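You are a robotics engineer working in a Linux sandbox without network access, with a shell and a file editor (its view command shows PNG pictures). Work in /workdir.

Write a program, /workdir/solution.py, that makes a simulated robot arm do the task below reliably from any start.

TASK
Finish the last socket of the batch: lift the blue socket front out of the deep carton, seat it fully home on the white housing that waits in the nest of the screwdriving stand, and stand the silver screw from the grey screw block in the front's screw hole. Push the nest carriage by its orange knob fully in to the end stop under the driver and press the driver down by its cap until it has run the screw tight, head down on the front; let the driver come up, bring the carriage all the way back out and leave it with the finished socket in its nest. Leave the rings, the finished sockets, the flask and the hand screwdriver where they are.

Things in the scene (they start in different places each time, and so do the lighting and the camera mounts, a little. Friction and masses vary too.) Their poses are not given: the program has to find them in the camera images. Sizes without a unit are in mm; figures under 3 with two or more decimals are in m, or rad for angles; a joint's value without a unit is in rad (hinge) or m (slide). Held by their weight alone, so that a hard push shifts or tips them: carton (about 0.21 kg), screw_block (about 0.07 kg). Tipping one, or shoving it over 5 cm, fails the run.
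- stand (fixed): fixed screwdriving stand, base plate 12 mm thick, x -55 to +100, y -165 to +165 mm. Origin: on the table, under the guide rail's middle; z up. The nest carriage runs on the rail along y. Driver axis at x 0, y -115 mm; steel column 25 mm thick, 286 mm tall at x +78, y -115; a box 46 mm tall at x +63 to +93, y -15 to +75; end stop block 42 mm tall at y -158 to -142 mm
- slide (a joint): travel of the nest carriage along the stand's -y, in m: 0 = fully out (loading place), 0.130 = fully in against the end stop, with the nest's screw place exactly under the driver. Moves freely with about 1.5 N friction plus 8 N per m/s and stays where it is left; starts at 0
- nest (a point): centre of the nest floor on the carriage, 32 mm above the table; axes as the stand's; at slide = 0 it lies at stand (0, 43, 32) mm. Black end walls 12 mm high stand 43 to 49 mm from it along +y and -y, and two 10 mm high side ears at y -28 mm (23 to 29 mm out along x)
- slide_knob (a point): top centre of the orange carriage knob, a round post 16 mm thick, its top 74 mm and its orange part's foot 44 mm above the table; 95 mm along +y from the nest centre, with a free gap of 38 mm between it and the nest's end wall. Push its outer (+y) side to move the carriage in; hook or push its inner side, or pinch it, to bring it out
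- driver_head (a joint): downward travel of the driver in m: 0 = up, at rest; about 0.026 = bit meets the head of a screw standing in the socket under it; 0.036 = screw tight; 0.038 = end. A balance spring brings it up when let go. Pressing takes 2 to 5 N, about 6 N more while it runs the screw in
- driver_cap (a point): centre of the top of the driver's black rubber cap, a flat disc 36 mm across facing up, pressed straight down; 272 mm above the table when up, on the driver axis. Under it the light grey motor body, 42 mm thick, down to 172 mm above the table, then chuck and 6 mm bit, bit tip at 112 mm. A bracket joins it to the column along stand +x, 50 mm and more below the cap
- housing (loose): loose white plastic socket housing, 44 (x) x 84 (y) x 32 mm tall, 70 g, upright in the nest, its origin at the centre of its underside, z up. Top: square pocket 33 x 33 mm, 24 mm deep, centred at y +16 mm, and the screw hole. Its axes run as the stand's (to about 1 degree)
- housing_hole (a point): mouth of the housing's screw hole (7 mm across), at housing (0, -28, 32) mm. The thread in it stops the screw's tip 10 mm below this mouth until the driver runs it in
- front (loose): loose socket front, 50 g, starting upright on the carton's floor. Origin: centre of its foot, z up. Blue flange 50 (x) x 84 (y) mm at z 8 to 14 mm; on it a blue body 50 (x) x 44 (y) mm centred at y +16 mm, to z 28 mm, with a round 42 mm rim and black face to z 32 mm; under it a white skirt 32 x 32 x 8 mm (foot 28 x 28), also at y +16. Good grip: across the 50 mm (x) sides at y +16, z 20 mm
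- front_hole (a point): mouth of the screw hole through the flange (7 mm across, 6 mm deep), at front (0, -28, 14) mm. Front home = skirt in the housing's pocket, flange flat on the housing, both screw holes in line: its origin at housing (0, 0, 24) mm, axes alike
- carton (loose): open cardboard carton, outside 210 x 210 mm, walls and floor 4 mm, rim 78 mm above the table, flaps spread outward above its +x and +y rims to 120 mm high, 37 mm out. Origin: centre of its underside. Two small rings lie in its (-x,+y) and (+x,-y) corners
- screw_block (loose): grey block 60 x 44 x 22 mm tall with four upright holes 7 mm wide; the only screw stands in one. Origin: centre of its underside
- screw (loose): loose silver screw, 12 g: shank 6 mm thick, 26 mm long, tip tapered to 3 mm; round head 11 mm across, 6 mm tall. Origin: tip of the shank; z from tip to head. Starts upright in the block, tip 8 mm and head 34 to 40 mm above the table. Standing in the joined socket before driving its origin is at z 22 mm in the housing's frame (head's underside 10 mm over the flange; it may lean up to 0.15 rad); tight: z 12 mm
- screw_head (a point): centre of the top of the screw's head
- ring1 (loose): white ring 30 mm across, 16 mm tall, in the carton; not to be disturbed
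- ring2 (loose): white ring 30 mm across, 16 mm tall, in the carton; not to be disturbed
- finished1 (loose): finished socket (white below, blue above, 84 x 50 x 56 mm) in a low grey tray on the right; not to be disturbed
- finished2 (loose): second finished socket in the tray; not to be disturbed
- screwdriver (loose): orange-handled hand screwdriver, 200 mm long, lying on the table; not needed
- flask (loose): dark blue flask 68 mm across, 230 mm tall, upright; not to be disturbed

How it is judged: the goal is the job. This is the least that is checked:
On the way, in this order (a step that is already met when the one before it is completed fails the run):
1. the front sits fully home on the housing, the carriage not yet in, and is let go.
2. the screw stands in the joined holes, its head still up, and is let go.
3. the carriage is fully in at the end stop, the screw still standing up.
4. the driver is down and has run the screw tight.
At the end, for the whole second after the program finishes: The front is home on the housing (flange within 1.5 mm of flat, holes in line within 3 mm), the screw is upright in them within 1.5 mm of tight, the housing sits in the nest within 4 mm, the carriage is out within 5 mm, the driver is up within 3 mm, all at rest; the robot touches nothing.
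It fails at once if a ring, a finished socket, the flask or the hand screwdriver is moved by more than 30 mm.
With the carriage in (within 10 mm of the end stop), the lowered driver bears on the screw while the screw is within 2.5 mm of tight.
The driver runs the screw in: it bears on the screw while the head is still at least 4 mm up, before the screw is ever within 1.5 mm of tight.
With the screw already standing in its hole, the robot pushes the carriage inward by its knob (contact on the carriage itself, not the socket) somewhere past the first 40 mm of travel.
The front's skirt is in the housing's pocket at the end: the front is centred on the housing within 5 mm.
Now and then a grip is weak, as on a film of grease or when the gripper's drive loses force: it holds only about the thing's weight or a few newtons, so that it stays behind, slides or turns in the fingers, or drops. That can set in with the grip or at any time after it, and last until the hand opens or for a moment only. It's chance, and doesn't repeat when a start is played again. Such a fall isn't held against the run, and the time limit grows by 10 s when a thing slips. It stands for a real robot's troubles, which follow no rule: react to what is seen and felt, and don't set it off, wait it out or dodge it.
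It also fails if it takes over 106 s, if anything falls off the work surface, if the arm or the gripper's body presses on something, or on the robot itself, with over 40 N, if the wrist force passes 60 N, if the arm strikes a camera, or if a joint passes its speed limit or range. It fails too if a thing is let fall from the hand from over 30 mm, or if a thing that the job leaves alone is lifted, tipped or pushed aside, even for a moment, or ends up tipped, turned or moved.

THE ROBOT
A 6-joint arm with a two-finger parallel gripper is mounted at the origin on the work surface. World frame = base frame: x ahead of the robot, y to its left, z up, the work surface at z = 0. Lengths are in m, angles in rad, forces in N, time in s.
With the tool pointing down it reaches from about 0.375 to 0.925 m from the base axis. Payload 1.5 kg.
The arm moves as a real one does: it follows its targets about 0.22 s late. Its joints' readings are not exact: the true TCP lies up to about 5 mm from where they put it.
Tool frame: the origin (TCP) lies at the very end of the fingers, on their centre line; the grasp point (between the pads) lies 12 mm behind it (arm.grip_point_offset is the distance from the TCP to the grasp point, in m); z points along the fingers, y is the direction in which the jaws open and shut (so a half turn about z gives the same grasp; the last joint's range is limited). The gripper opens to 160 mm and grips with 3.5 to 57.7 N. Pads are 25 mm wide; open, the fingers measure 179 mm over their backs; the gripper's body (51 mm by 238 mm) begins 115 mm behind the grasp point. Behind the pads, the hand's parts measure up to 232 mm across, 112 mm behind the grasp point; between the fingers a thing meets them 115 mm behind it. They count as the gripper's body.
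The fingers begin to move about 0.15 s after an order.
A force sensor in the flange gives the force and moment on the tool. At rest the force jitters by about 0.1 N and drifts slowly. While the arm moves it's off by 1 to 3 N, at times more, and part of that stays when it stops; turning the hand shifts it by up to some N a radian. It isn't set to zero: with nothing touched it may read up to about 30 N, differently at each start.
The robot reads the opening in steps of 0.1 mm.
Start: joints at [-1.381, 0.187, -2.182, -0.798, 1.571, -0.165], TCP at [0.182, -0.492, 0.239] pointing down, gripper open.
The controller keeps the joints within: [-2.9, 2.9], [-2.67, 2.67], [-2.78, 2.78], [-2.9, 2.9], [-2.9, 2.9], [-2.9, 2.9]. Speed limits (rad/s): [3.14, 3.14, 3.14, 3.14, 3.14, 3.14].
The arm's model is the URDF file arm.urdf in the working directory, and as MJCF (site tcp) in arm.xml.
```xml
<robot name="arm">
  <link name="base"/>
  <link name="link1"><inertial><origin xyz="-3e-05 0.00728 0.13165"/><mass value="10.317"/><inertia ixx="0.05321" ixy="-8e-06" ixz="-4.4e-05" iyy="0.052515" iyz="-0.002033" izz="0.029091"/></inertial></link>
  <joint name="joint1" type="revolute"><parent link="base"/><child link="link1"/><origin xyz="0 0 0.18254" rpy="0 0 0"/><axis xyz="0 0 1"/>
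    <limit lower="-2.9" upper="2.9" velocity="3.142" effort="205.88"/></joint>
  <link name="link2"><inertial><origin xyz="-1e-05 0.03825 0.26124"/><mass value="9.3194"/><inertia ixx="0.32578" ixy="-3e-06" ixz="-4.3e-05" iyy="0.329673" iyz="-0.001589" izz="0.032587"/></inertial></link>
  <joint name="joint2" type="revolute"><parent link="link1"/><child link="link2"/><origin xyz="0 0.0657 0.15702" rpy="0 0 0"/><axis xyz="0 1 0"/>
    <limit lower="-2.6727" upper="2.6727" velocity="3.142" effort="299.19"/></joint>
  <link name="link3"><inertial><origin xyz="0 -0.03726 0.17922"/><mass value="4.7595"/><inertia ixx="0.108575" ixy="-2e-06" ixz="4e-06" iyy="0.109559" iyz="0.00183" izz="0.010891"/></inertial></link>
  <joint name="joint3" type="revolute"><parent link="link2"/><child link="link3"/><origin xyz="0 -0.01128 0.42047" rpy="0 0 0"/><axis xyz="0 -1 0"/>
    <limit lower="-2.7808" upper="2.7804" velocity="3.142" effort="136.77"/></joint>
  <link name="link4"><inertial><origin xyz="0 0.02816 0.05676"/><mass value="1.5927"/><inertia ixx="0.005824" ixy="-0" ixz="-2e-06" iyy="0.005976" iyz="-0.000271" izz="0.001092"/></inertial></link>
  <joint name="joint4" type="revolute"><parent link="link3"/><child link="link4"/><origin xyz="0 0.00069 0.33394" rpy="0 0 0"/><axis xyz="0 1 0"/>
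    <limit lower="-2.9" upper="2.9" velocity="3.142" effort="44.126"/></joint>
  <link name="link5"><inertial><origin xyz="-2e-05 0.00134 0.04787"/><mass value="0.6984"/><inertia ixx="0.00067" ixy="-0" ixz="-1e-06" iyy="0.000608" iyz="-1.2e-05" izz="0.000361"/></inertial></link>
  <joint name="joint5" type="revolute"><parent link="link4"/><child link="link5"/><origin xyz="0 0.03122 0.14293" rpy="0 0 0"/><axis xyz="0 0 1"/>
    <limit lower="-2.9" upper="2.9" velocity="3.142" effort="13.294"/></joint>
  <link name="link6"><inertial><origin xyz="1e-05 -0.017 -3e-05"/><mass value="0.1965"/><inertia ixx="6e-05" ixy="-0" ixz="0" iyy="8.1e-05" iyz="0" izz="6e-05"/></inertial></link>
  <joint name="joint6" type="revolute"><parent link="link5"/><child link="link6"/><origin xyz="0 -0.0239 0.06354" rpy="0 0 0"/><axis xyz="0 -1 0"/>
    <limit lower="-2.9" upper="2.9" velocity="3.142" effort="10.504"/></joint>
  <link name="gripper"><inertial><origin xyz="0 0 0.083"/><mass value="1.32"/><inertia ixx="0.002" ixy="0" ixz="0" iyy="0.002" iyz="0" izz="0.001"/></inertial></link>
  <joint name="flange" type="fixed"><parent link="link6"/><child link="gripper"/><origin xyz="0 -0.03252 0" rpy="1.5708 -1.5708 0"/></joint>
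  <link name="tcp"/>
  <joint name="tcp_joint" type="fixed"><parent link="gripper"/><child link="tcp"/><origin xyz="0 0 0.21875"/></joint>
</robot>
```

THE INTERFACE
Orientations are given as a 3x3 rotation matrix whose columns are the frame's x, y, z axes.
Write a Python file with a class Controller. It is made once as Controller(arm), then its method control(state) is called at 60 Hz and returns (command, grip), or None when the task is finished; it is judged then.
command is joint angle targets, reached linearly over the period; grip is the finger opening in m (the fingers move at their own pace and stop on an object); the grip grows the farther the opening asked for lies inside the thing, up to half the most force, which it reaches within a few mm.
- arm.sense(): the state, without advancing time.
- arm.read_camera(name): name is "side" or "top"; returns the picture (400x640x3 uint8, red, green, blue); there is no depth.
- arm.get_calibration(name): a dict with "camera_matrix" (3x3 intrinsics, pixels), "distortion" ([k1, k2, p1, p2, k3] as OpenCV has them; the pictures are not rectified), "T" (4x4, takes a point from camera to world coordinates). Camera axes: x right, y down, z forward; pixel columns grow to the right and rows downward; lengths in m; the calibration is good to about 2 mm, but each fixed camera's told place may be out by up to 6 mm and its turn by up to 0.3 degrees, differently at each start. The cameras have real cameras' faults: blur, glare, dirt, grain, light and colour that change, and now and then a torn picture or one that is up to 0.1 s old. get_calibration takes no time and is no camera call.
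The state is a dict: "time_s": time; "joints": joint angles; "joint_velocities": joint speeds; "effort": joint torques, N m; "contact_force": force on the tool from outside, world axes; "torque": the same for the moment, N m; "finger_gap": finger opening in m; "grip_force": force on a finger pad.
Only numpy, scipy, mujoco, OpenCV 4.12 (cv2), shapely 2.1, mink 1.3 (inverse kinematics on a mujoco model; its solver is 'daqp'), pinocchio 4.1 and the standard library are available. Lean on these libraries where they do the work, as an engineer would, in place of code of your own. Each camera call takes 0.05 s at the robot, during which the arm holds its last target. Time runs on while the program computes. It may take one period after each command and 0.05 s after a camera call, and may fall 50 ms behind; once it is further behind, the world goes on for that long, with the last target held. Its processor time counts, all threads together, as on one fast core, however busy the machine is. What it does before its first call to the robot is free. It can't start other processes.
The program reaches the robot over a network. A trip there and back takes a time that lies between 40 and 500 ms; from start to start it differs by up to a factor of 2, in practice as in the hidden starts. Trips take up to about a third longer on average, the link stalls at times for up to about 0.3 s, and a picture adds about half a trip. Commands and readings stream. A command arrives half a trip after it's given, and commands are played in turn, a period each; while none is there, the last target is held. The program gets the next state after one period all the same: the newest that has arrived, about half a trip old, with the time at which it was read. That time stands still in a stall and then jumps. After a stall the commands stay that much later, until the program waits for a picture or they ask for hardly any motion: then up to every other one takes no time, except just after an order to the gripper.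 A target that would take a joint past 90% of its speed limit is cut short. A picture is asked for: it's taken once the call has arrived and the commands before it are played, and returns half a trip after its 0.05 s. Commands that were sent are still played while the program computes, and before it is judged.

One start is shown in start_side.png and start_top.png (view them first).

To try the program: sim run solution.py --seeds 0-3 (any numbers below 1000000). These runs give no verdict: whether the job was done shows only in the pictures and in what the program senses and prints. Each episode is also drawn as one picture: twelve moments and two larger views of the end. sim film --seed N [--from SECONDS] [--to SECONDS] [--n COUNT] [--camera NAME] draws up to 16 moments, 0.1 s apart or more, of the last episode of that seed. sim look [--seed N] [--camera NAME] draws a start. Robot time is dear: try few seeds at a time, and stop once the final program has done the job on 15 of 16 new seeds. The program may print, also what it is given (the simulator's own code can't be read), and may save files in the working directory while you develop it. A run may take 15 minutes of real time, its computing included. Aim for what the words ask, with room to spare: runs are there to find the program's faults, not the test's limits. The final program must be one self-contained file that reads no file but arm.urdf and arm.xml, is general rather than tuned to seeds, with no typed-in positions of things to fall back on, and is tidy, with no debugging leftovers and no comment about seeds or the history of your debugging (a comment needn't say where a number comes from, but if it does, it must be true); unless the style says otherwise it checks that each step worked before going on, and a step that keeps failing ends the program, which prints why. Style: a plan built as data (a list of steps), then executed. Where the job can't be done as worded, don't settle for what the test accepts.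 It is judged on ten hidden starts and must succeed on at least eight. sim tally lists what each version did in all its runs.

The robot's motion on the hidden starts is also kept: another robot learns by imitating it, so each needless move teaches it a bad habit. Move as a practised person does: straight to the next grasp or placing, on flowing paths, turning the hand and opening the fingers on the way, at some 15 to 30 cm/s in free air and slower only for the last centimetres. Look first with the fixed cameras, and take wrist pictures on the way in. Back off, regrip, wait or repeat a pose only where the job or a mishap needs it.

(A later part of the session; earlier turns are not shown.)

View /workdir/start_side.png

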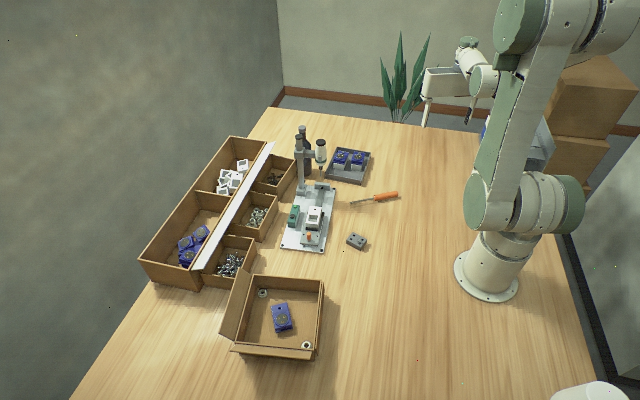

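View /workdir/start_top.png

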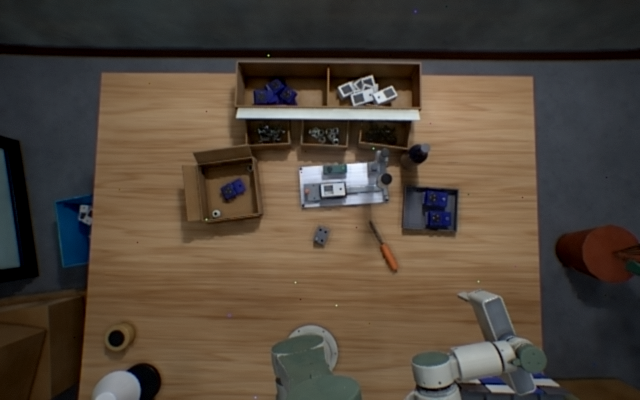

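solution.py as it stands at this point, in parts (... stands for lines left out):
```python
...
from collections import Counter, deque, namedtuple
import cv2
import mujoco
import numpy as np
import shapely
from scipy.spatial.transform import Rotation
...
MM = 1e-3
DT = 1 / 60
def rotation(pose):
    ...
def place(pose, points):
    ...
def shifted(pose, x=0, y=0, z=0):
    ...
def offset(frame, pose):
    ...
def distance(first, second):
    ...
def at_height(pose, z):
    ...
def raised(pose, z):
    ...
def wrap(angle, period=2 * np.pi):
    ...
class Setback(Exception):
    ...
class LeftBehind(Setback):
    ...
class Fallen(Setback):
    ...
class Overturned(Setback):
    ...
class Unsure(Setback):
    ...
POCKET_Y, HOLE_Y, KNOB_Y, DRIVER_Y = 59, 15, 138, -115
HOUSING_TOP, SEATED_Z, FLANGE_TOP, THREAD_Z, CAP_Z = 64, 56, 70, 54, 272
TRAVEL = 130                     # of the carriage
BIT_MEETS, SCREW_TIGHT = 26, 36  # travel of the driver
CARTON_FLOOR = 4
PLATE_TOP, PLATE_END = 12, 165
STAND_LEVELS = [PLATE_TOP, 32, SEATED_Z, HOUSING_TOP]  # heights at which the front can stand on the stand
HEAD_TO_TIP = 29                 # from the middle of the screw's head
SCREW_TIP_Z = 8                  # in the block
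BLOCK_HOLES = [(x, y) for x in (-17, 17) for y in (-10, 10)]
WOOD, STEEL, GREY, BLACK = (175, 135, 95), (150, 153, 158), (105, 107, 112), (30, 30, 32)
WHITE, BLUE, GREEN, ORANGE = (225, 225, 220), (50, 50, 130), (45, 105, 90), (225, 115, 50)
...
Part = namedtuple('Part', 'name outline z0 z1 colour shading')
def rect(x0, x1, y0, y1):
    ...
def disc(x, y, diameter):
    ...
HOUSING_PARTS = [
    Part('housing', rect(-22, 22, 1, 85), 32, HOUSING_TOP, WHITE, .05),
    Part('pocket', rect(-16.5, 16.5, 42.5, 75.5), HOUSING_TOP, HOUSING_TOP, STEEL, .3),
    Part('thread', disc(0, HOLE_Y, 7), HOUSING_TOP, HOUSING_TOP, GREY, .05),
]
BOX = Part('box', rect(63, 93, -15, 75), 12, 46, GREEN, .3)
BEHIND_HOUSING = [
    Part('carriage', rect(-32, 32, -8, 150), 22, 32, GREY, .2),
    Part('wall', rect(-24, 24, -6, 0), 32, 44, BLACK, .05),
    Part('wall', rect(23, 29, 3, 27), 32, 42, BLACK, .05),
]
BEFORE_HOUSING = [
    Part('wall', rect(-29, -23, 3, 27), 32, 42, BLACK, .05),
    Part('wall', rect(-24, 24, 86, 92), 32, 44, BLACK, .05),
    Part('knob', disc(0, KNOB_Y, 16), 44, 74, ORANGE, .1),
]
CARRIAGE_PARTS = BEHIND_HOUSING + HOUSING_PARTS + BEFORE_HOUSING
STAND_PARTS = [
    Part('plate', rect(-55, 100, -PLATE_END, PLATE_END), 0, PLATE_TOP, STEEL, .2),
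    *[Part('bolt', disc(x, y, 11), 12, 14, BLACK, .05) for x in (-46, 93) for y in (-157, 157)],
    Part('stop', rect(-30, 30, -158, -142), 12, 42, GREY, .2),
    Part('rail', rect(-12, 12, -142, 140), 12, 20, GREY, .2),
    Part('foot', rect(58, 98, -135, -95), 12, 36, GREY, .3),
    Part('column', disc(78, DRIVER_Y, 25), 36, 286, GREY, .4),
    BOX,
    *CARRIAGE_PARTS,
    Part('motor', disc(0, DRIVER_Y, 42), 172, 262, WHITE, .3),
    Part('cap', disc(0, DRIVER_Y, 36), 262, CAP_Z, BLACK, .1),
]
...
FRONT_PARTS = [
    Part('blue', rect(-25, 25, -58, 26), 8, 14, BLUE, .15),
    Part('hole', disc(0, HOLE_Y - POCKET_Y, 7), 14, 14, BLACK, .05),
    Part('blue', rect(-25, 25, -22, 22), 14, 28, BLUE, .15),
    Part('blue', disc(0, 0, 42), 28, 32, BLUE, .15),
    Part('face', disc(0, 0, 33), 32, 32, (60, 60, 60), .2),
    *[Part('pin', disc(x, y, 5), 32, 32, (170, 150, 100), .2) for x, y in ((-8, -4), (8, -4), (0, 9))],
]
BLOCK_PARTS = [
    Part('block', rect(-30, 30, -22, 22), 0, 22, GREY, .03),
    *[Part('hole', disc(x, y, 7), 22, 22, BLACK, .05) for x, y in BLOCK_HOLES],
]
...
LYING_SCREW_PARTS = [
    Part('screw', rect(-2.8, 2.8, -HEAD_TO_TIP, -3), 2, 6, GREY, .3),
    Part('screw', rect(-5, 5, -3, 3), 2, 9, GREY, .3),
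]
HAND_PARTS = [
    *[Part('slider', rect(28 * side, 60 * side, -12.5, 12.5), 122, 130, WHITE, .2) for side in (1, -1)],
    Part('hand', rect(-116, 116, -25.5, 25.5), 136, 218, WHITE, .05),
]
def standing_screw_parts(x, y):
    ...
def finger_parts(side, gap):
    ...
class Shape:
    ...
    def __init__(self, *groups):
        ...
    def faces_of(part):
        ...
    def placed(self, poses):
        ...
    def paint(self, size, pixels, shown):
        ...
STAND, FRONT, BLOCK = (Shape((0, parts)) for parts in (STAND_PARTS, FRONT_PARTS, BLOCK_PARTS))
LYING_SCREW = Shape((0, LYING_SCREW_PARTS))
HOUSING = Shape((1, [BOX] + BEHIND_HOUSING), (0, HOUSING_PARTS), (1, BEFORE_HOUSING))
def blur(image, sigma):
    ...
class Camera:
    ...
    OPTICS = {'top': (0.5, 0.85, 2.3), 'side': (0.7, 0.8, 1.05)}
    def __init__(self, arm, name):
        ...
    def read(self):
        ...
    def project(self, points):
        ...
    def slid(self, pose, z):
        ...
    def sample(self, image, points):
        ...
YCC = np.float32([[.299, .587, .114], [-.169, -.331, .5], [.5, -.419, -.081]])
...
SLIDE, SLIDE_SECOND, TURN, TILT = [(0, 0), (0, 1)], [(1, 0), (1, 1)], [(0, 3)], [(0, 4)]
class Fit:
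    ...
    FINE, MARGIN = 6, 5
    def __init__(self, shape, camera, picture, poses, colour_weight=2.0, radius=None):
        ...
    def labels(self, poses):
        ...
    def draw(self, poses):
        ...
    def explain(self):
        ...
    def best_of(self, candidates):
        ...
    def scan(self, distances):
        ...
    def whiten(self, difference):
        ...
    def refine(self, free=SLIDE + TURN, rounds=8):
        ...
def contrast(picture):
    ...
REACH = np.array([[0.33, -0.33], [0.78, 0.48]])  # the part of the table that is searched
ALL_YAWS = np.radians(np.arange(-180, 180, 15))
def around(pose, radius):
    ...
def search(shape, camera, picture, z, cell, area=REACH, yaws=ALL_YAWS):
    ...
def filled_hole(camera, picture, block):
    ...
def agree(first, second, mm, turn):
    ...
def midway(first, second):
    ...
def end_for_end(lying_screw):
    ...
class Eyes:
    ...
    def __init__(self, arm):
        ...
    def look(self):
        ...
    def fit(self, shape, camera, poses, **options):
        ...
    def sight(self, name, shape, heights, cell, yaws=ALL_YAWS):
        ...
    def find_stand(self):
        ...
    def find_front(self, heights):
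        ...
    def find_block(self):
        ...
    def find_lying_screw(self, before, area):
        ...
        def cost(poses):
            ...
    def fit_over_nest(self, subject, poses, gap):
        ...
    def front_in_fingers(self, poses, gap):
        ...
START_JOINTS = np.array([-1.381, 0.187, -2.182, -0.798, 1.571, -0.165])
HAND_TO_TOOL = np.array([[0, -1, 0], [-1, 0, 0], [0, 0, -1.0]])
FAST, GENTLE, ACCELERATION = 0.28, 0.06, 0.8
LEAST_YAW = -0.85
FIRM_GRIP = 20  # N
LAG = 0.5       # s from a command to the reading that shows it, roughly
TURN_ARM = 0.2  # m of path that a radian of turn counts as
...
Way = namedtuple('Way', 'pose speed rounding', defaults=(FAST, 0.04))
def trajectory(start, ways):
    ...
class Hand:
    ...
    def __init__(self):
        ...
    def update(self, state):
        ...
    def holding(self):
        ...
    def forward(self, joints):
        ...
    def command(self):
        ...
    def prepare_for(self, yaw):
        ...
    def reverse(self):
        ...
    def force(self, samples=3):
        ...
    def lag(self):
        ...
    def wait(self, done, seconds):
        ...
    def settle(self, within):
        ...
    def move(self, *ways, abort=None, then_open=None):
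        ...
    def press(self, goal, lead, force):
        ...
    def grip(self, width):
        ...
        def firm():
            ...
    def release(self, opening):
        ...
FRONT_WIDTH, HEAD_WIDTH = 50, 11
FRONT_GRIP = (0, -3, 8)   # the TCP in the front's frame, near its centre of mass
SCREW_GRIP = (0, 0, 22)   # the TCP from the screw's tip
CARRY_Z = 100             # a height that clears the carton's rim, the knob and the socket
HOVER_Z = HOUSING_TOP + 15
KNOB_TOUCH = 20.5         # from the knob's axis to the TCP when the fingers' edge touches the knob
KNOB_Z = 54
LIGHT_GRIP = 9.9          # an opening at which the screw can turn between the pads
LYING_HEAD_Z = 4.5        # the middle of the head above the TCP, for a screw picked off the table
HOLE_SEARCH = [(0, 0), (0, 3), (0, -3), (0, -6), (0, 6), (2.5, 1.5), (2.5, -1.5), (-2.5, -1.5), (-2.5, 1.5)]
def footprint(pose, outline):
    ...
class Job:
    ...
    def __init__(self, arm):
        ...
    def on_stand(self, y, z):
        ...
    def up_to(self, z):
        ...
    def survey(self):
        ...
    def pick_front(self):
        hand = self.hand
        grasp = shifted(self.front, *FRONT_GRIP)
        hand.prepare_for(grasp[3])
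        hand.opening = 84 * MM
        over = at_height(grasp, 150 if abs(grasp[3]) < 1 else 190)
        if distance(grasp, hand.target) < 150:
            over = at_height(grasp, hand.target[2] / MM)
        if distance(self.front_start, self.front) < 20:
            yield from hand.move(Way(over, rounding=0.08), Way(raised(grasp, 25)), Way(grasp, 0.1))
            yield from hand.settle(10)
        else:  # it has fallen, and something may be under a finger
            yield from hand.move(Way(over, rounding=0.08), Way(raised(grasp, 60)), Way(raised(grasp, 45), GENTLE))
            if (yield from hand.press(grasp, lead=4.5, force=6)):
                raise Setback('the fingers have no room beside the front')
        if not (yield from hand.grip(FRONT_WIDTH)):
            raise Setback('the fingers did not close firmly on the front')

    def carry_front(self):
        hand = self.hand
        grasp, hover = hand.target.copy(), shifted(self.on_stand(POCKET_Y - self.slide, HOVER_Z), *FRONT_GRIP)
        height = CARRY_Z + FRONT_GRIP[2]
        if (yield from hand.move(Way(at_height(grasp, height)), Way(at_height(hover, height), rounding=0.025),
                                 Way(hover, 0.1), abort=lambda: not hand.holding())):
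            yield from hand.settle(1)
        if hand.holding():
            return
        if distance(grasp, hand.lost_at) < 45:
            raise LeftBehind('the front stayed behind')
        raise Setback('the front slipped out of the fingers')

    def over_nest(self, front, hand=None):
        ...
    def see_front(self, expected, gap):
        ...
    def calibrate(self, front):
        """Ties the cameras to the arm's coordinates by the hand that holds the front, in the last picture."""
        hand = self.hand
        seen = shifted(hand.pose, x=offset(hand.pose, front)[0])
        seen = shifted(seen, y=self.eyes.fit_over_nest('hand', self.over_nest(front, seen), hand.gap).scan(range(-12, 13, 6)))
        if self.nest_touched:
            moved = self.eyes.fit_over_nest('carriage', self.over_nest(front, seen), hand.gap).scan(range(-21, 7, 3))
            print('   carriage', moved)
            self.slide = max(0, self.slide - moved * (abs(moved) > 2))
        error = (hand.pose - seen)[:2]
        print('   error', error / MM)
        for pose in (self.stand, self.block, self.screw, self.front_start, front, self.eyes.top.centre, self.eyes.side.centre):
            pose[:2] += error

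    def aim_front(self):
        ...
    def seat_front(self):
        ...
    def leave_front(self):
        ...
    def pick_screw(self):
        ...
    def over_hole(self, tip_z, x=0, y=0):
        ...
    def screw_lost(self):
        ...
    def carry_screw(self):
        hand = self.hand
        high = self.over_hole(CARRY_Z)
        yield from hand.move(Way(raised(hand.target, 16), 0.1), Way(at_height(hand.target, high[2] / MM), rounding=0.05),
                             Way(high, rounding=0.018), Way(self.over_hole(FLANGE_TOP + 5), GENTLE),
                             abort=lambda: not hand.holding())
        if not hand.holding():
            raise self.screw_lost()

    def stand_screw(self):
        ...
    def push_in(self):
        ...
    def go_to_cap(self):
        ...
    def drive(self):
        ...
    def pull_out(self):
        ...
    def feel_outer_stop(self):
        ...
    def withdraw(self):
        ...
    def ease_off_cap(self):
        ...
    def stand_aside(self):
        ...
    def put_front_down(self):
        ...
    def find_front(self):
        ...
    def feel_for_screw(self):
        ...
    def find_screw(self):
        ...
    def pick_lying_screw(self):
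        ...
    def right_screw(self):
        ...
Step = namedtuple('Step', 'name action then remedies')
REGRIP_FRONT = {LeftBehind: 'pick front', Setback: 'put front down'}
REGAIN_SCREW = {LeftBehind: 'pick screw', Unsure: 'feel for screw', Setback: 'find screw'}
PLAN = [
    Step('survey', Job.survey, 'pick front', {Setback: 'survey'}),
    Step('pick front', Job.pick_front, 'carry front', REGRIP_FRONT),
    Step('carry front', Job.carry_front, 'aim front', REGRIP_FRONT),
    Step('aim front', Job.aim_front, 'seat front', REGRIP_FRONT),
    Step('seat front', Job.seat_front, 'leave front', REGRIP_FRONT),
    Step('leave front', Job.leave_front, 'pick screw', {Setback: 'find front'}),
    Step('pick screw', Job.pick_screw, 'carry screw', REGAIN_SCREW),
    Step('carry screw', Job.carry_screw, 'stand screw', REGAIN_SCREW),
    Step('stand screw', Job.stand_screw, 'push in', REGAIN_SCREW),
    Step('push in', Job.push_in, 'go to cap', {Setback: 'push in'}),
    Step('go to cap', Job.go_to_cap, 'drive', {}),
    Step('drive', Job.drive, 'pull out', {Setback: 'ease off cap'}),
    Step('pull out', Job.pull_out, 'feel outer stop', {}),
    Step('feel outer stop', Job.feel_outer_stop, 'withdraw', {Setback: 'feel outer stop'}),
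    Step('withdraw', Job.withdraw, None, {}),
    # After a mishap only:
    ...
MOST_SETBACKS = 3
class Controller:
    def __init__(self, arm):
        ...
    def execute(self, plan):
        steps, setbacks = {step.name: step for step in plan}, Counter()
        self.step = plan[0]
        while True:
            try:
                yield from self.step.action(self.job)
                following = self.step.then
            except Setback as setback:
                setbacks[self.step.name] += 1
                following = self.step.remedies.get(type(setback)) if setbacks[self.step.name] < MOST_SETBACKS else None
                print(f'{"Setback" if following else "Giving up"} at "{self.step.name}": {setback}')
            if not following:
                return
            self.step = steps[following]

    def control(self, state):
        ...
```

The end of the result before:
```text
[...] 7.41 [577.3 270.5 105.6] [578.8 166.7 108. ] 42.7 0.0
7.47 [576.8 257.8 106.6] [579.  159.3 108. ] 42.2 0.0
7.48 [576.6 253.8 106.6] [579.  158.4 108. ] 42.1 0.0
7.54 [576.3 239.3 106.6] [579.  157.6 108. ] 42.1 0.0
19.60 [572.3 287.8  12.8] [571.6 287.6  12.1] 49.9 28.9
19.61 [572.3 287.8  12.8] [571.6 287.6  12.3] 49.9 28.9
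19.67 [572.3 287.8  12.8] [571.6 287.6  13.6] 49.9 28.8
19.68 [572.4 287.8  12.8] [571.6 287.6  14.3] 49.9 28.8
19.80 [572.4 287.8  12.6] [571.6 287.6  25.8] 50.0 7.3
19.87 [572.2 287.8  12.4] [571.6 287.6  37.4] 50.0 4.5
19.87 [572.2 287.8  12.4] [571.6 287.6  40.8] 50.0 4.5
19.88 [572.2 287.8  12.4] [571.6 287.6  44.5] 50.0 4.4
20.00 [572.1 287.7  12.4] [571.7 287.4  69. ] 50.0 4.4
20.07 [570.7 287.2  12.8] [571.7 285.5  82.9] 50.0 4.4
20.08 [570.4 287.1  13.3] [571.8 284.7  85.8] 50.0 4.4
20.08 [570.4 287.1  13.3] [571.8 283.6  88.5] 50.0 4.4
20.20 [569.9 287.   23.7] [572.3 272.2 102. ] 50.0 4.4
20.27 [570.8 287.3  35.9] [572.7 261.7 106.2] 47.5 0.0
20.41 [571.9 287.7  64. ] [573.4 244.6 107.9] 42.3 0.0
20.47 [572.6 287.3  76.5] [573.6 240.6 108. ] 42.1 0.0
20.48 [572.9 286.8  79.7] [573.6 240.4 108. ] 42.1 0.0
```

```bash
cd /workdir && cp solution.py dev/v9_prints.py && python - <<'E'
import re
s=open('solution.py').read()
s=''.join(l for l in s.splitlines(True) if not re.match(r"\s+print\(('   |name,)",l))
def rep(a,b):
    global s
    assert s.count(a)==1,(s.count(a),a)
    s=s.replace(a,b)
rep("""        seen = shifted(seen, y=self.eyes.fit_over_nest('hand', self.over_nest(front, seen), hand.gap).scan(range(-12, 13, 6)))
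        if self.nest_touched:
            moved = self.eyes.fit_over_nest('carriage', self.over_nest(front, seen), hand.gap).scan(range(-21, 7, 3))
""","""        fit = eyes.fit_over_nest('hand', self.over_nest(front, seen), hand.gap)
        seen = shifted(seen, y=fit.scan(range(-12, 13, 6)))
        if self.nest_touched:  # which may have dragged the carriage
            moved = eyes.fit_over_nest('carriage', self.over_nest(front, seen), hand.gap).scan(range(-21, 7, 3))
""")
rep("""        hand = self.hand
        seen = shifted(hand.pose, x=""","""        hand, eyes = self.hand, self.eyes
        seen = shifted(hand.pose, x=""")
rep("front, self.eyes.top.centre, self.eyes.side.centre):","front, eyes.top.centre, eyes.side.centre):")
rep("""        yield from hand.move(Way(raised(hand.target, 16), 0.1), Way(at_height(hand.target, high[2] / MM), rounding=0.05),
                             Way(high,""","""        yield from hand.move(Way(raised(hand.target, 16), 0.1),
                             Way(at_height(hand.target, high[2] / MM), rounding=0.05),
                             Way(high,""")
rep("""            if not following:
                return
""","""                if not following:
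                    return
""")
rep("""        self.step = plan[0]
        while True:
            try:""","""        following = plan[0].name
        while following:
            self.step = steps[following]
            try:""")
rep("""                    return
            self.step = steps[following]
""","""                    return
        print('Finished')
""")
open('solution.py','w').write(s)
E
awk 'length>120{print FNR": "length}' solution.py; python - <<'E'
import ast,re,collections
s=open('/workdir/solution.py').read()
names=collections.Counter(re.findall(r'[A-Za-z_]\w*',s))
t=ast.parse(s)
for n in ast.walk(t):
    for k in ([n.name] if isinstance(n,(ast.FunctionDef,ast.ClassDef)) else [n.id] if isinstance(n,ast.Name) and isinstance(n.ctx,ast.Store) else [n.attr] if isinstance(n,ast.Attribute) and isinstance(n.ctx,ast.Store) else []):
        if names[k]<2: print('unused',k)
E
sed -n '755,1175p' solution.py
```

```text
unused control
CARRY_Z = 100             # a height that clears the carton's rim, the knob and the socket
HOVER_Z = HOUSING_TOP + 15
KNOB_TOUCH = 20.5         # from the knob's axis to the TCP when the fingers' edge touches the knob
KNOB_Z = 54
LIGHT_GRIP = 9.9          # an opening at which the screw can turn between the pads
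LYING_HEAD_Z = 4.5        # the middle of the head above the TCP, for a screw picked off the table
HOLE_SEARCH = [(0, 0), (0, 3), (0, -3), (0, -6), (0, 6), (2.5, 1.5), (2.5, -1.5), (-2.5, -1.5), (-2.5, 1.5)]


def footprint(pose, outline):
    return shapely.Polygon(place(pose, np.c_[outline, np.zeros(len(outline))])[:, :2])


class Job:
    """The steps. Poses are kept in the arm's own coordinates, as well as these are known."""

    def __init__(self, arm):
        self.arm, self.hand = arm, Hand()
        self.slide = 0.0            # the carriage's travel, mm
        self.nest_touched = False

    def on_stand(self, y, z):
        return shifted(self.stand, 0, y, z)

    def up_to(self, z):
        """The way straight up to a height, or none if the hand is there already."""
        return [Way(at_height(self.hand.target, z))] if self.hand.target[2] < (z - 5) * MM else []

    def survey(self):
        self.home = self.hand.target.copy()
        self.eyes = Eyes(self.arm)
        self.eyes.look()
        self.first_pictures = dict(self.eyes.pictures)
        self.stand = self.eyes.find_stand()
        self.front = self.eyes.find_front([CARTON_FLOOR])
        self.front_start = self.front.copy()
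        self.block, self.screw = self.eyes.find_block()
        if self.screw is None:
            raise Setback('no screw is seen in the block')
        yield from ()

    # The front

    def pick_front(self):
        hand = self.hand
        grasp = shifted(self.front, *FRONT_GRIP)
        hand.prepare_for(grasp[3])
        hand.opening = 84 * MM
        over = at_height(grasp, 150 if abs(grasp[3]) < 1 else 190)
        if distance(grasp, hand.target) < 150:
            over = at_height(grasp, hand.target[2] / MM)
        if distance(self.front_start, self.front) < 20:
            yield from hand.move(Way(over, rounding=0.08), Way(raised(grasp, 25)), Way(grasp, 0.1))
            yield from hand.settle(10)
        else:  # it has fallen, and something may be under a finger
            yield from hand.move(Way(over, rounding=0.08), Way(raised(grasp, 60)), Way(raised(grasp, 45), GENTLE))
            if (yield from hand.press(grasp, lead=4.5, force=6)):
                raise Setback('the fingers have no room beside the front')
        if not (yield from hand.grip(FRONT_WIDTH)):
            raise Setback('the fingers did not close firmly on the front')

    def carry_front(self):
        hand = self.hand
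        grasp, hover = hand.target.copy(), shifted(self.on_stand(POCKET_Y - self.slide, HOVER_Z), *FRONT_GRIP)
        height = CARRY_Z + FRONT_GRIP[2]
        if (yield from hand.move(Way(at_height(grasp, height)), Way(at_height(hover, height), rounding=0.025),
                                 Way(hover, 0.1), abort=lambda: not hand.holding())):
            yield from hand.settle(1)
        if hand.holding():
            return
        if distance(grasp, hand.lost_at) < 45:
            raise LeftBehind('the front stayed behind')
        raise Setback('the front slipped out of the fingers')

    def over_nest(self, front, hand=None):
        return {'hand': self.hand.pose if hand is None else hand, 'front': front,
                'carriage': self.on_stand(-self.slide, 0), 'stand': self.stand}

    def see_front(self, expected, gap):
        front, match = self.eyes.front_in_fingers(self.over_nest(expected), gap)
        if match < 0.55 or abs(front[4]) > 0.3:
            raise Setback('the front is askew')
        return front

    def calibrate(self, front):
        """Ties the cameras to the arm's coordinates by the hand that holds the front, in the last picture."""
        hand, eyes = self.hand, self.eyes
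        seen = shifted(hand.pose, x=offset(hand.pose, front)[0])
        fit = eyes.fit_over_nest('hand', self.over_nest(front, seen), hand.gap)
        seen = shifted(seen, y=fit.scan(range(-12, 13, 6)))
        if self.nest_touched:  # which may have dragged the carriage
            moved = eyes.fit_over_nest('carriage', self.over_nest(front, seen), hand.gap).scan(range(-21, 7, 3))
            self.slide = max(0, self.slide - moved * (abs(moved) > 2))
        error = (hand.pose - seen)[:2]
        for pose in (self.stand, self.block, self.screw, self.front_start, front, eyes.top.centre, eyes.side.centre):
            pose[:2] += error

    def aim_front(self):
        """Sees how the front lies in the fingers."""
        expected = shifted(self.hand.pose, *np.negative(FRONT_GRIP))
        front = self.see_front(expected, self.hand.gap)
        # To the side camera, a front that has slid down in the fingers looks nearer than it is.
        nearer = offset(expected, front)[1] - 18 * np.sin(front[4])
        if nearer > (1 if self.hand.slipped else 3.5):
            sight = offset(expected, np.r_[self.eyes.side.centre, 0, 0])
            front = self.eyes.side.slid(front, front[2] / MM - nearer * sight[2] / sight[1])
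        self.calibrate(front)
        self.front = front
        yield from ()

    def seat_front(self):
        hand, front = self.hand, self.front
        aims = deque([0, -2.5, 2.5])
        for attempt in range(4):
            self.socket = self.on_stand(POCKET_Y - self.slide + aims[0], SEATED_Z)
            seat = shifted(self.socket, *offset(front, hand.pose))
            seat[4] = hand.pose[4] - front[4]
            start = raised(seat, HOUSING_TOP - SEATED_Z + 3)
            if attempt:
                yield from hand.move(Way(raised(hand.target, 6), GENTLE, 0.002), Way(start, GENTLE))
                yield from hand.settle(1)
            else:
                yield from hand.move(Way(raised(start, 2), GENTLE, 0.004), Way(start, GENTLE))
            yield from hand.press(seat, lead=4, force=5)
            self.nest_touched = True
            self.socket[:2] += (hand.pose - seat)[:2]
            if not hand.holding() or hand.pose[2] < seat[2] + 3 * MM:
                return
            # Stopped high: either it is home and hangs low in the fingers, or it stands on the rim.
            yield from hand.settle(1)
            front = self.see_front(self.socket, hand.gap)
            if distance(self.socket, front) < 3.5:
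                self.socket[:2] = front[:2]
                return
            front, slide = self.eyes.side.slid(front, HOUSING_TOP), self.slide
            aimed_well = abs(offset(self.socket, front)[1]) < 2 and not front[4]
            self.calibrate(front)
            if aimed_well and slide == self.slide:
                aims.rotate(-1)
        raise Setback('the skirt does not find the pocket')

    def leave_front(self):
        yield from self.hand.release(64)
        front = self.see_front(self.socket, 64)
        if distance(self.socket, front) > 4 or abs(front[4]) > 0.1:
            raise Setback('the front does not sit flat on the housing')
        self.slide = max(0, POCKET_Y - offset(self.stand, self.socket)[1])

    # The screw

    def pick_screw(self):
        hand = self.hand
        self.screw_grip = SCREW_GRIP
        grasp = shifted(np.r_[self.screw[:3], self.stand[3:]], *SCREW_GRIP)
        height, ways = CARRY_Z + 15, []
        if np.linalg.norm(offset(grasp, hand.target)[:2]) > 20:
            ways = [*self.up_to(height), Way(at_height(grasp, height), rounding=0.06)]
        yield from hand.move(*ways, Way(raised(grasp, 20)), Way(grasp, 0.08), then_open=(0.3 if ways else 0, 30))
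        yield from hand.settle(6)
        if not (yield from hand.grip(HEAD_WIDTH)):
            raise Setback('the fingers did not close firmly on the screw')

    def over_hole(self, tip_z, x=0, y=0):
        """The hand's pose with the held screw's tip at this height, and x, y off the socket's hole."""
        return shifted(at_height(shifted(self.socket, x, y + HOLE_Y - POCKET_Y), tip_z), *self.screw_grip)

    def screw_lost(self):
        """The setback that fits the place where the screw left the fingers."""
        if np.linalg.norm(offset(self.screw, self.hand.lost_at) - SCREW_GRIP) < 22:
            return LeftBehind('the screw stayed in the block')
        if np.linalg.norm(offset(self.over_hole(FLANGE_TOP), self.hand.lost_at)[:2]) < 6:
            return Unsure('the screw slipped out of the fingers over the hole')
        return Setback('the screw slipped out of the fingers')

    def carry_screw(self):
        hand = self.hand
        high = self.over_hole(CARRY_Z)
        yield from hand.move(Way(raised(hand.target, 16), 0.1),
                             Way(at_height(hand.target, high[2] / MM), rounding=0.05),
                             Way(high, rounding=0.018), Way(self.over_hole(FLANGE_TOP + 5), GENTLE),
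                             abort=lambda: not hand.holding())
        if not hand.holding():
            raise self.screw_lost()

    def stand_screw(self):
        hand = self.hand
        for x, y in HOLE_SEARCH:
            if x or y:
                lifted = raised(hand.target, 3.5)
                beside = at_height(self.over_hole(0, x, y), lifted[2] / MM - 1)
                yield from hand.move(Way(lifted, GENTLE, 0.001), Way(beside, GENTLE))
                yield from hand.settle(1)
            stopped = yield from hand.press(self.over_hole(THREAD_Z - 2.5, x, y), lead=3.5, force=3)
            tip_z = hand.pose[2] / MM - self.screw_grip[2]
            if not hand.holding():
                raise self.screw_lost()
            if tip_z < FLANGE_TOP - 5:
                if not stopped or abs(tip_z - THREAD_Z) > 2.5:
                    raise Unsure('the screw was not felt to reach the thread')
                yield from hand.release(26)
                return
        raise Setback('the screw does not find the hole')

    # The stand

    def push_in(self):
        hand = self.hand
        touch = self.on_stand(KNOB_Y + KNOB_TOUCH - self.slide, KNOB_Z)
        behind, stop = shifted(touch, y=11), shifted(touch, y=self.slide - TRAVEL)
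        yield from hand.move(Way(at_height(hand.target, CARRY_Z + 8), rounding=0.012),
                             Way(at_height(behind, CARRY_Z), rounding=0.02), Way(behind, rounding=0.008),
                             Way(shifted(touch, y=-6), 0.04), Way(shifted(stop, y=2), 0.12), then_open=(0.15, 0))
        stopped = yield from hand.press(shifted(stop, y=-14), lead=6, force=5)
        if not stopped or offset(stop, hand.pose)[1] > 8:
            raise Setback('the carriage was not felt to reach the end stop')
        self.knob_in = shifted(hand.target, y=-KNOB_TOUCH)
        self.cap = shifted(at_height(self.knob_in, CAP_Z), y=DRIVER_Y - KNOB_Y + TRAVEL)

    def go_to_cap(self):
        clear = shifted(self.hand.target, y=6, z=6)
        yield from self.hand.move(Way(clear, 0.1, 0.005), Way(at_height(clear, CAP_Z + 35), rounding=0.06),
                                  Way(raised(self.cap, 30), rounding=0.025), Way(raised(self.cap, 4), 0.1),
                                  Way(raised(self.cap, 4 - BIT_MEETS), 0.04))

    def drive(self):
        hand = self.hand
        stopped = yield from hand.press(raised(self.cap, -SCREW_TIGHT - 8), lead=4, force=13)
        depth = -offset(self.cap, hand.pose)[2]
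        if not stopped or depth < SCREW_TIGHT - 4:
            raise Setback('the driver was not felt to run the screw tight')
        travel, resistance = np.array(hand.felt).T
        running = np.median(resistance[travel > travel[-1] - 7])
        if running < 3 and depth > SCREW_TIGHT:
            raise Fallen('the driver met no screw')

    def pull_out(self):
        touch, gap = shifted(self.knob_in, y=-KNOB_TOUCH), shifted(self.knob_in, y=-27)
        yield from self.hand.move(Way(raised(self.cap, 2), 0.1), Way(raised(self.cap, 28), rounding=0.02),
                                  Way(at_height(gap, CAP_Z + 28), rounding=0.04), Way(at_height(gap, CARRY_Z)),
                                  Way(gap, 0.12, 0.004), Way(shifted(touch, y=6), 0.04),
                                  Way(shifted(touch, y=TRAVEL - 1), 0.12))

    def feel_outer_stop(self):
        hand = self.hand
        stopped = yield from hand.press(shifted(hand.target, y=8), lead=6, force=4)
        travel = offset(self.knob_in, hand.pose)[1] + KNOB_TOUCH
        if not stopped or abs(travel - TRAVEL) > 5:
            raise Setback('the carriage was not felt to come all the way out')

    def withdraw(self):
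        hand = self.hand
        clear = shifted(hand.target, y=-4, z=4)
        yield from hand.move(Way(clear, GENTLE, 0.003), Way(at_height(clear, 130)))
        yield from hand.settle(3)

    # After a mishap

    def ease_off_cap(self):
        yield from self.hand.move(Way(raised(self.cap, -2), 0.1), Way(raised(self.cap, 4 - BIT_MEETS), 0.04))

    def stand_aside(self):
        """Takes the arm back to where it started, out of the cameras' way, and looks."""
        hand = self.hand
        hand.prepare_for(0)
        yield from hand.move(*self.up_to(190), Way(self.home))
        yield from hand.settle(5)
        self.eyes.look()

    def put_front_down(self):
        """If the front is still held aloft, stands it on the carton's floor; then lets go."""
        hand = self.hand
        if hand.holding():
            floor = shifted(self.front_start, *FRONT_GRIP)
            yield from hand.move(*self.up_to(150), Way(at_height(floor, 150)), Way(raised(floor, 45)),
                                 abort=lambda: not hand.holding())
            if hand.holding():
                yield from hand.press(floor, lead=5, force=18)
        yield from hand.release(84)

    def find_front(self):
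        yield from self.stand_aside()
        front = self.eyes.find_front([0] + STAND_LEVELS)
        if footprint(self.stand, STAND_PARTS[0].outline).contains(shapely.Point(front[:2])):
            self.front = self.eyes.find_front(STAND_LEVELS)
        else:
            in_carton = np.linalg.norm(offset(self.front_start, front)[:2]) < 100
            self.front = self.eyes.find_front([CARTON_FLOOR if in_carton else 0])

    def feel_for_screw(self):
        """Lets go, and pinches at a height that only a screw standing in the hole reaches."""
        hand = self.hand
        yield from hand.release(26)
        yield from hand.move(Way(at_height(self.over_hole(0), FLANGE_TOP + HEAD_WIDTH + 1), GENTLE))
        yield from hand.wait(lambda: hand.lag() < 2 and hand.gap > 20, 2)
        found = yield from hand.grip(HEAD_WIDTH)
        yield from hand.release(26)
        if not found:
            raise Setback('no screw stands in the hole')

    def find_screw(self):
        hand = self.hand
        if hand.holding():
            table = shifted(self.on_stand(KNOB_Y, 0), -85, 0, self.screw_grip[2])
            yield from hand.move(*self.up_to(130), Way(at_height(table, 130)), Way(raised(table, 10), 0.1))
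            yield from hand.press(raised(table, -4), lead=4, force=3)
        yield from hand.release(30)
        yield from self.stand_aside()
        self.block, screw = self.eyes.find_block()
        if screw is None:
            raise Fallen('the screw is not in the block')
        self.screw = screw

    def pick_lying_screw(self):
        hand = self.hand
        obstacles = (footprint(self.stand, STAND_PARTS[0].outline) | footprint(self.block, BLOCK_PARTS[0].outline)
                     | shapely.Point(self.front_start[:2]).buffer(0.11))
        area = shapely.LineString([self.block[:2], self.socket[:2]]).buffer(0.12) - obstacles.buffer(2 * MM)
        screw = self.eyes.find_lying_screw(self.first_pictures, area)
        hand.prepare_for(screw[3])
        for first in (True, False):
            grasps = [grasp for grasp in (shifted(screw, y=along) for along in (0, -4, 4, -8, 8))
                      if not obstacles.intersects(footprint(grasp, rect(-18.5, 18.5, -12.5, 12.5)))]
            if not grasps:
                raise Setback('the fallen screw lies where the fingers have no room')
            ways = [Way(at_height(grasps[0], 170), rounding=0.05), Way(raised(grasps[0], 25))] if first else []
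            yield from hand.move(*ways, Way(raised(grasps[0], 5), GENTLE), then_open=(0, 18))
            yield from hand.press(raised(grasps[0], -4), lead=2.5, force=3)
            yield from hand.move(Way(raised(hand.target, 1), GENTLE))
            yield from hand.settle(0.5)
            if (yield from hand.grip(HEAD_WIDTH)):
                self.screw_grip = (0, 0, LYING_HEAD_Z)
                return
            # The fingers are on the shank, so the head is at the other end.
            yield from hand.release(18)
            hand.reverse()
            screw = np.r_[end_for_end(screw)[:3], hand.target[3:]]
        raise Setback("the fingers did not close on the fallen screw's head")

    def right_screw(self):
        """Sets the tip against the end of the plate and swings the lightly held head up over it."""
        hand = self.hand
        pivot = shifted(self.stand, -30, PLATE_END)
        start = at_height(shifted(pivot, y=HEAD_TO_TIP + 13), hand.target[2] / MM + 2)
        if not (yield from hand.move(Way(at_height(hand.target, CARRY_Z + 15)),
                                     Way(at_height(start, CARRY_Z + 15), rounding=0.02),
                                     Way(raised(start, 15)), Way(start, GENTLE), abort=lambda: not hand.holding())):
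            raise Setback('the screw slipped out of the fingers')
        yield from hand.settle(1.5)
        if not (yield from hand.press(shifted(start, y=-26), lead=4, force=2.5)):
            raise Setback("the screw's tip did not meet the plate")
        touch = hand.target.copy()
        self.screw_grip = (0, offset(pivot, touch)[1] - HEAD_TO_TIP, HEAD_TO_TIP - LYING_HEAD_Z)
        hand.opening = LIGHT_GRIP * MM
        arc = [Way(shifted(touch, 0, HEAD_TO_TIP * (np.cos(turn) - 1) - 2, HEAD_TO_TIP * np.sin(turn)), 0.02, 0.003)
               for turn in np.radians([7, 20, 35, 50, 65])]
        yield from hand.move(*arc, Way(shifted(touch, 0, 2 - HEAD_TO_TIP, HEAD_TO_TIP - 3), 0.02))
        yield from hand.settle(1.5)
        hand.opening = (HEAD_WIDTH - 8) * MM
        if not hand.holding():
            raise Setback('the screw slipped out of the fingers')


# A step: what to do, the step that follows, and the step to go to for each kind of setback.
Step = namedtuple('Step', 'name action then remedies')
REGRIP_FRONT = {LeftBehind: 'pick front', Setback: 'put front down'}
REGAIN_SCREW = {LeftBehind: 'pick screw', Unsure: 'feel for screw', Setback: 'find screw'}
PLAN = [
    Step('survey', Job.survey, 'pick front', {Setback: 'survey'}),
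    Step('pick front', Job.pick_front, 'carry front', REGRIP_FRONT),
    Step('carry front', Job.carry_front, 'aim front', REGRIP_FRONT),
    Step('aim front', Job.aim_front, 'seat front', REGRIP_FRONT),
    Step('seat front', Job.seat_front, 'leave front', REGRIP_FRONT),
    Step('leave front', Job.leave_front, 'pick screw', {Setback: 'find front'}),
    Step('pick screw', Job.pick_screw, 'carry screw', REGAIN_SCREW),
    Step('carry screw', Job.carry_screw, 'stand screw', REGAIN_SCREW),
    Step('stand screw', Job.stand_screw, 'push in', REGAIN_SCREW),
    Step('push in', Job.push_in, 'go to cap', {Setback: 'push in'}),
    Step('go to cap', Job.go_to_cap, 'drive', {}),
    Step('drive', Job.drive, 'pull out', {Setback: 'ease off cap'}),
    Step('pull out', Job.pull_out, 'feel outer stop', {}),
    Step('feel outer stop', Job.feel_outer_stop, 'withdraw', {Setback: 'feel outer stop'}),
    Step('withdraw', Job.withdraw, None, {}),
    # After a mishap only:
    Step('put front down', Job.put_front_down, 'find front', {}),
    Step('find front', Job.find_front, 'pick front', {Setback: 'find front'}),
    Step('feel for screw', Job.feel_for_screw, 'push in', {Setback: 'find screw'}),
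    Step('find screw', Job.find_screw, 'pick screw', {Fallen: 'pick lying screw', Setback: 'find screw'}),
    Step('pick lying screw', Job.pick_lying_screw, 'right screw', {Setback: 'find screw'}),
    Step('right screw', Job.right_screw, 'carry screw', {Setback: 'find screw'}),
    Step('ease off cap', Job.ease_off_cap, 'drive', {}),
]
MOST_SETBACKS = 3


class Controller:
    def __init__(self, arm):
        self.job = Job(arm)
        self.periods = self.execute(PLAN)

    def execute(self, plan):
        steps, setbacks = {step.name: step for step in plan}, Counter()
        following = plan[0].name
        while following:
            self.step = steps[following]
            try:
                yield from self.step.action(self.job)
                following = self.step.then
            except Setback as setback:
                setbacks[self.step.name] += 1
                following = self.step.remedies.get(type(setback)) if setbacks[self.step.name] < MOST_SETBACKS else None
                print(f'{"Setback" if following else "Giving up"} at "{self.step.name}": {setback}')
                if not following:
                    return
        print('Finished')

    def control(self, state):
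        self.job.hand.update(state)
        if next(self.periods, 'finished') == 'finished':
            return None
        return self.job.hand.command()
```

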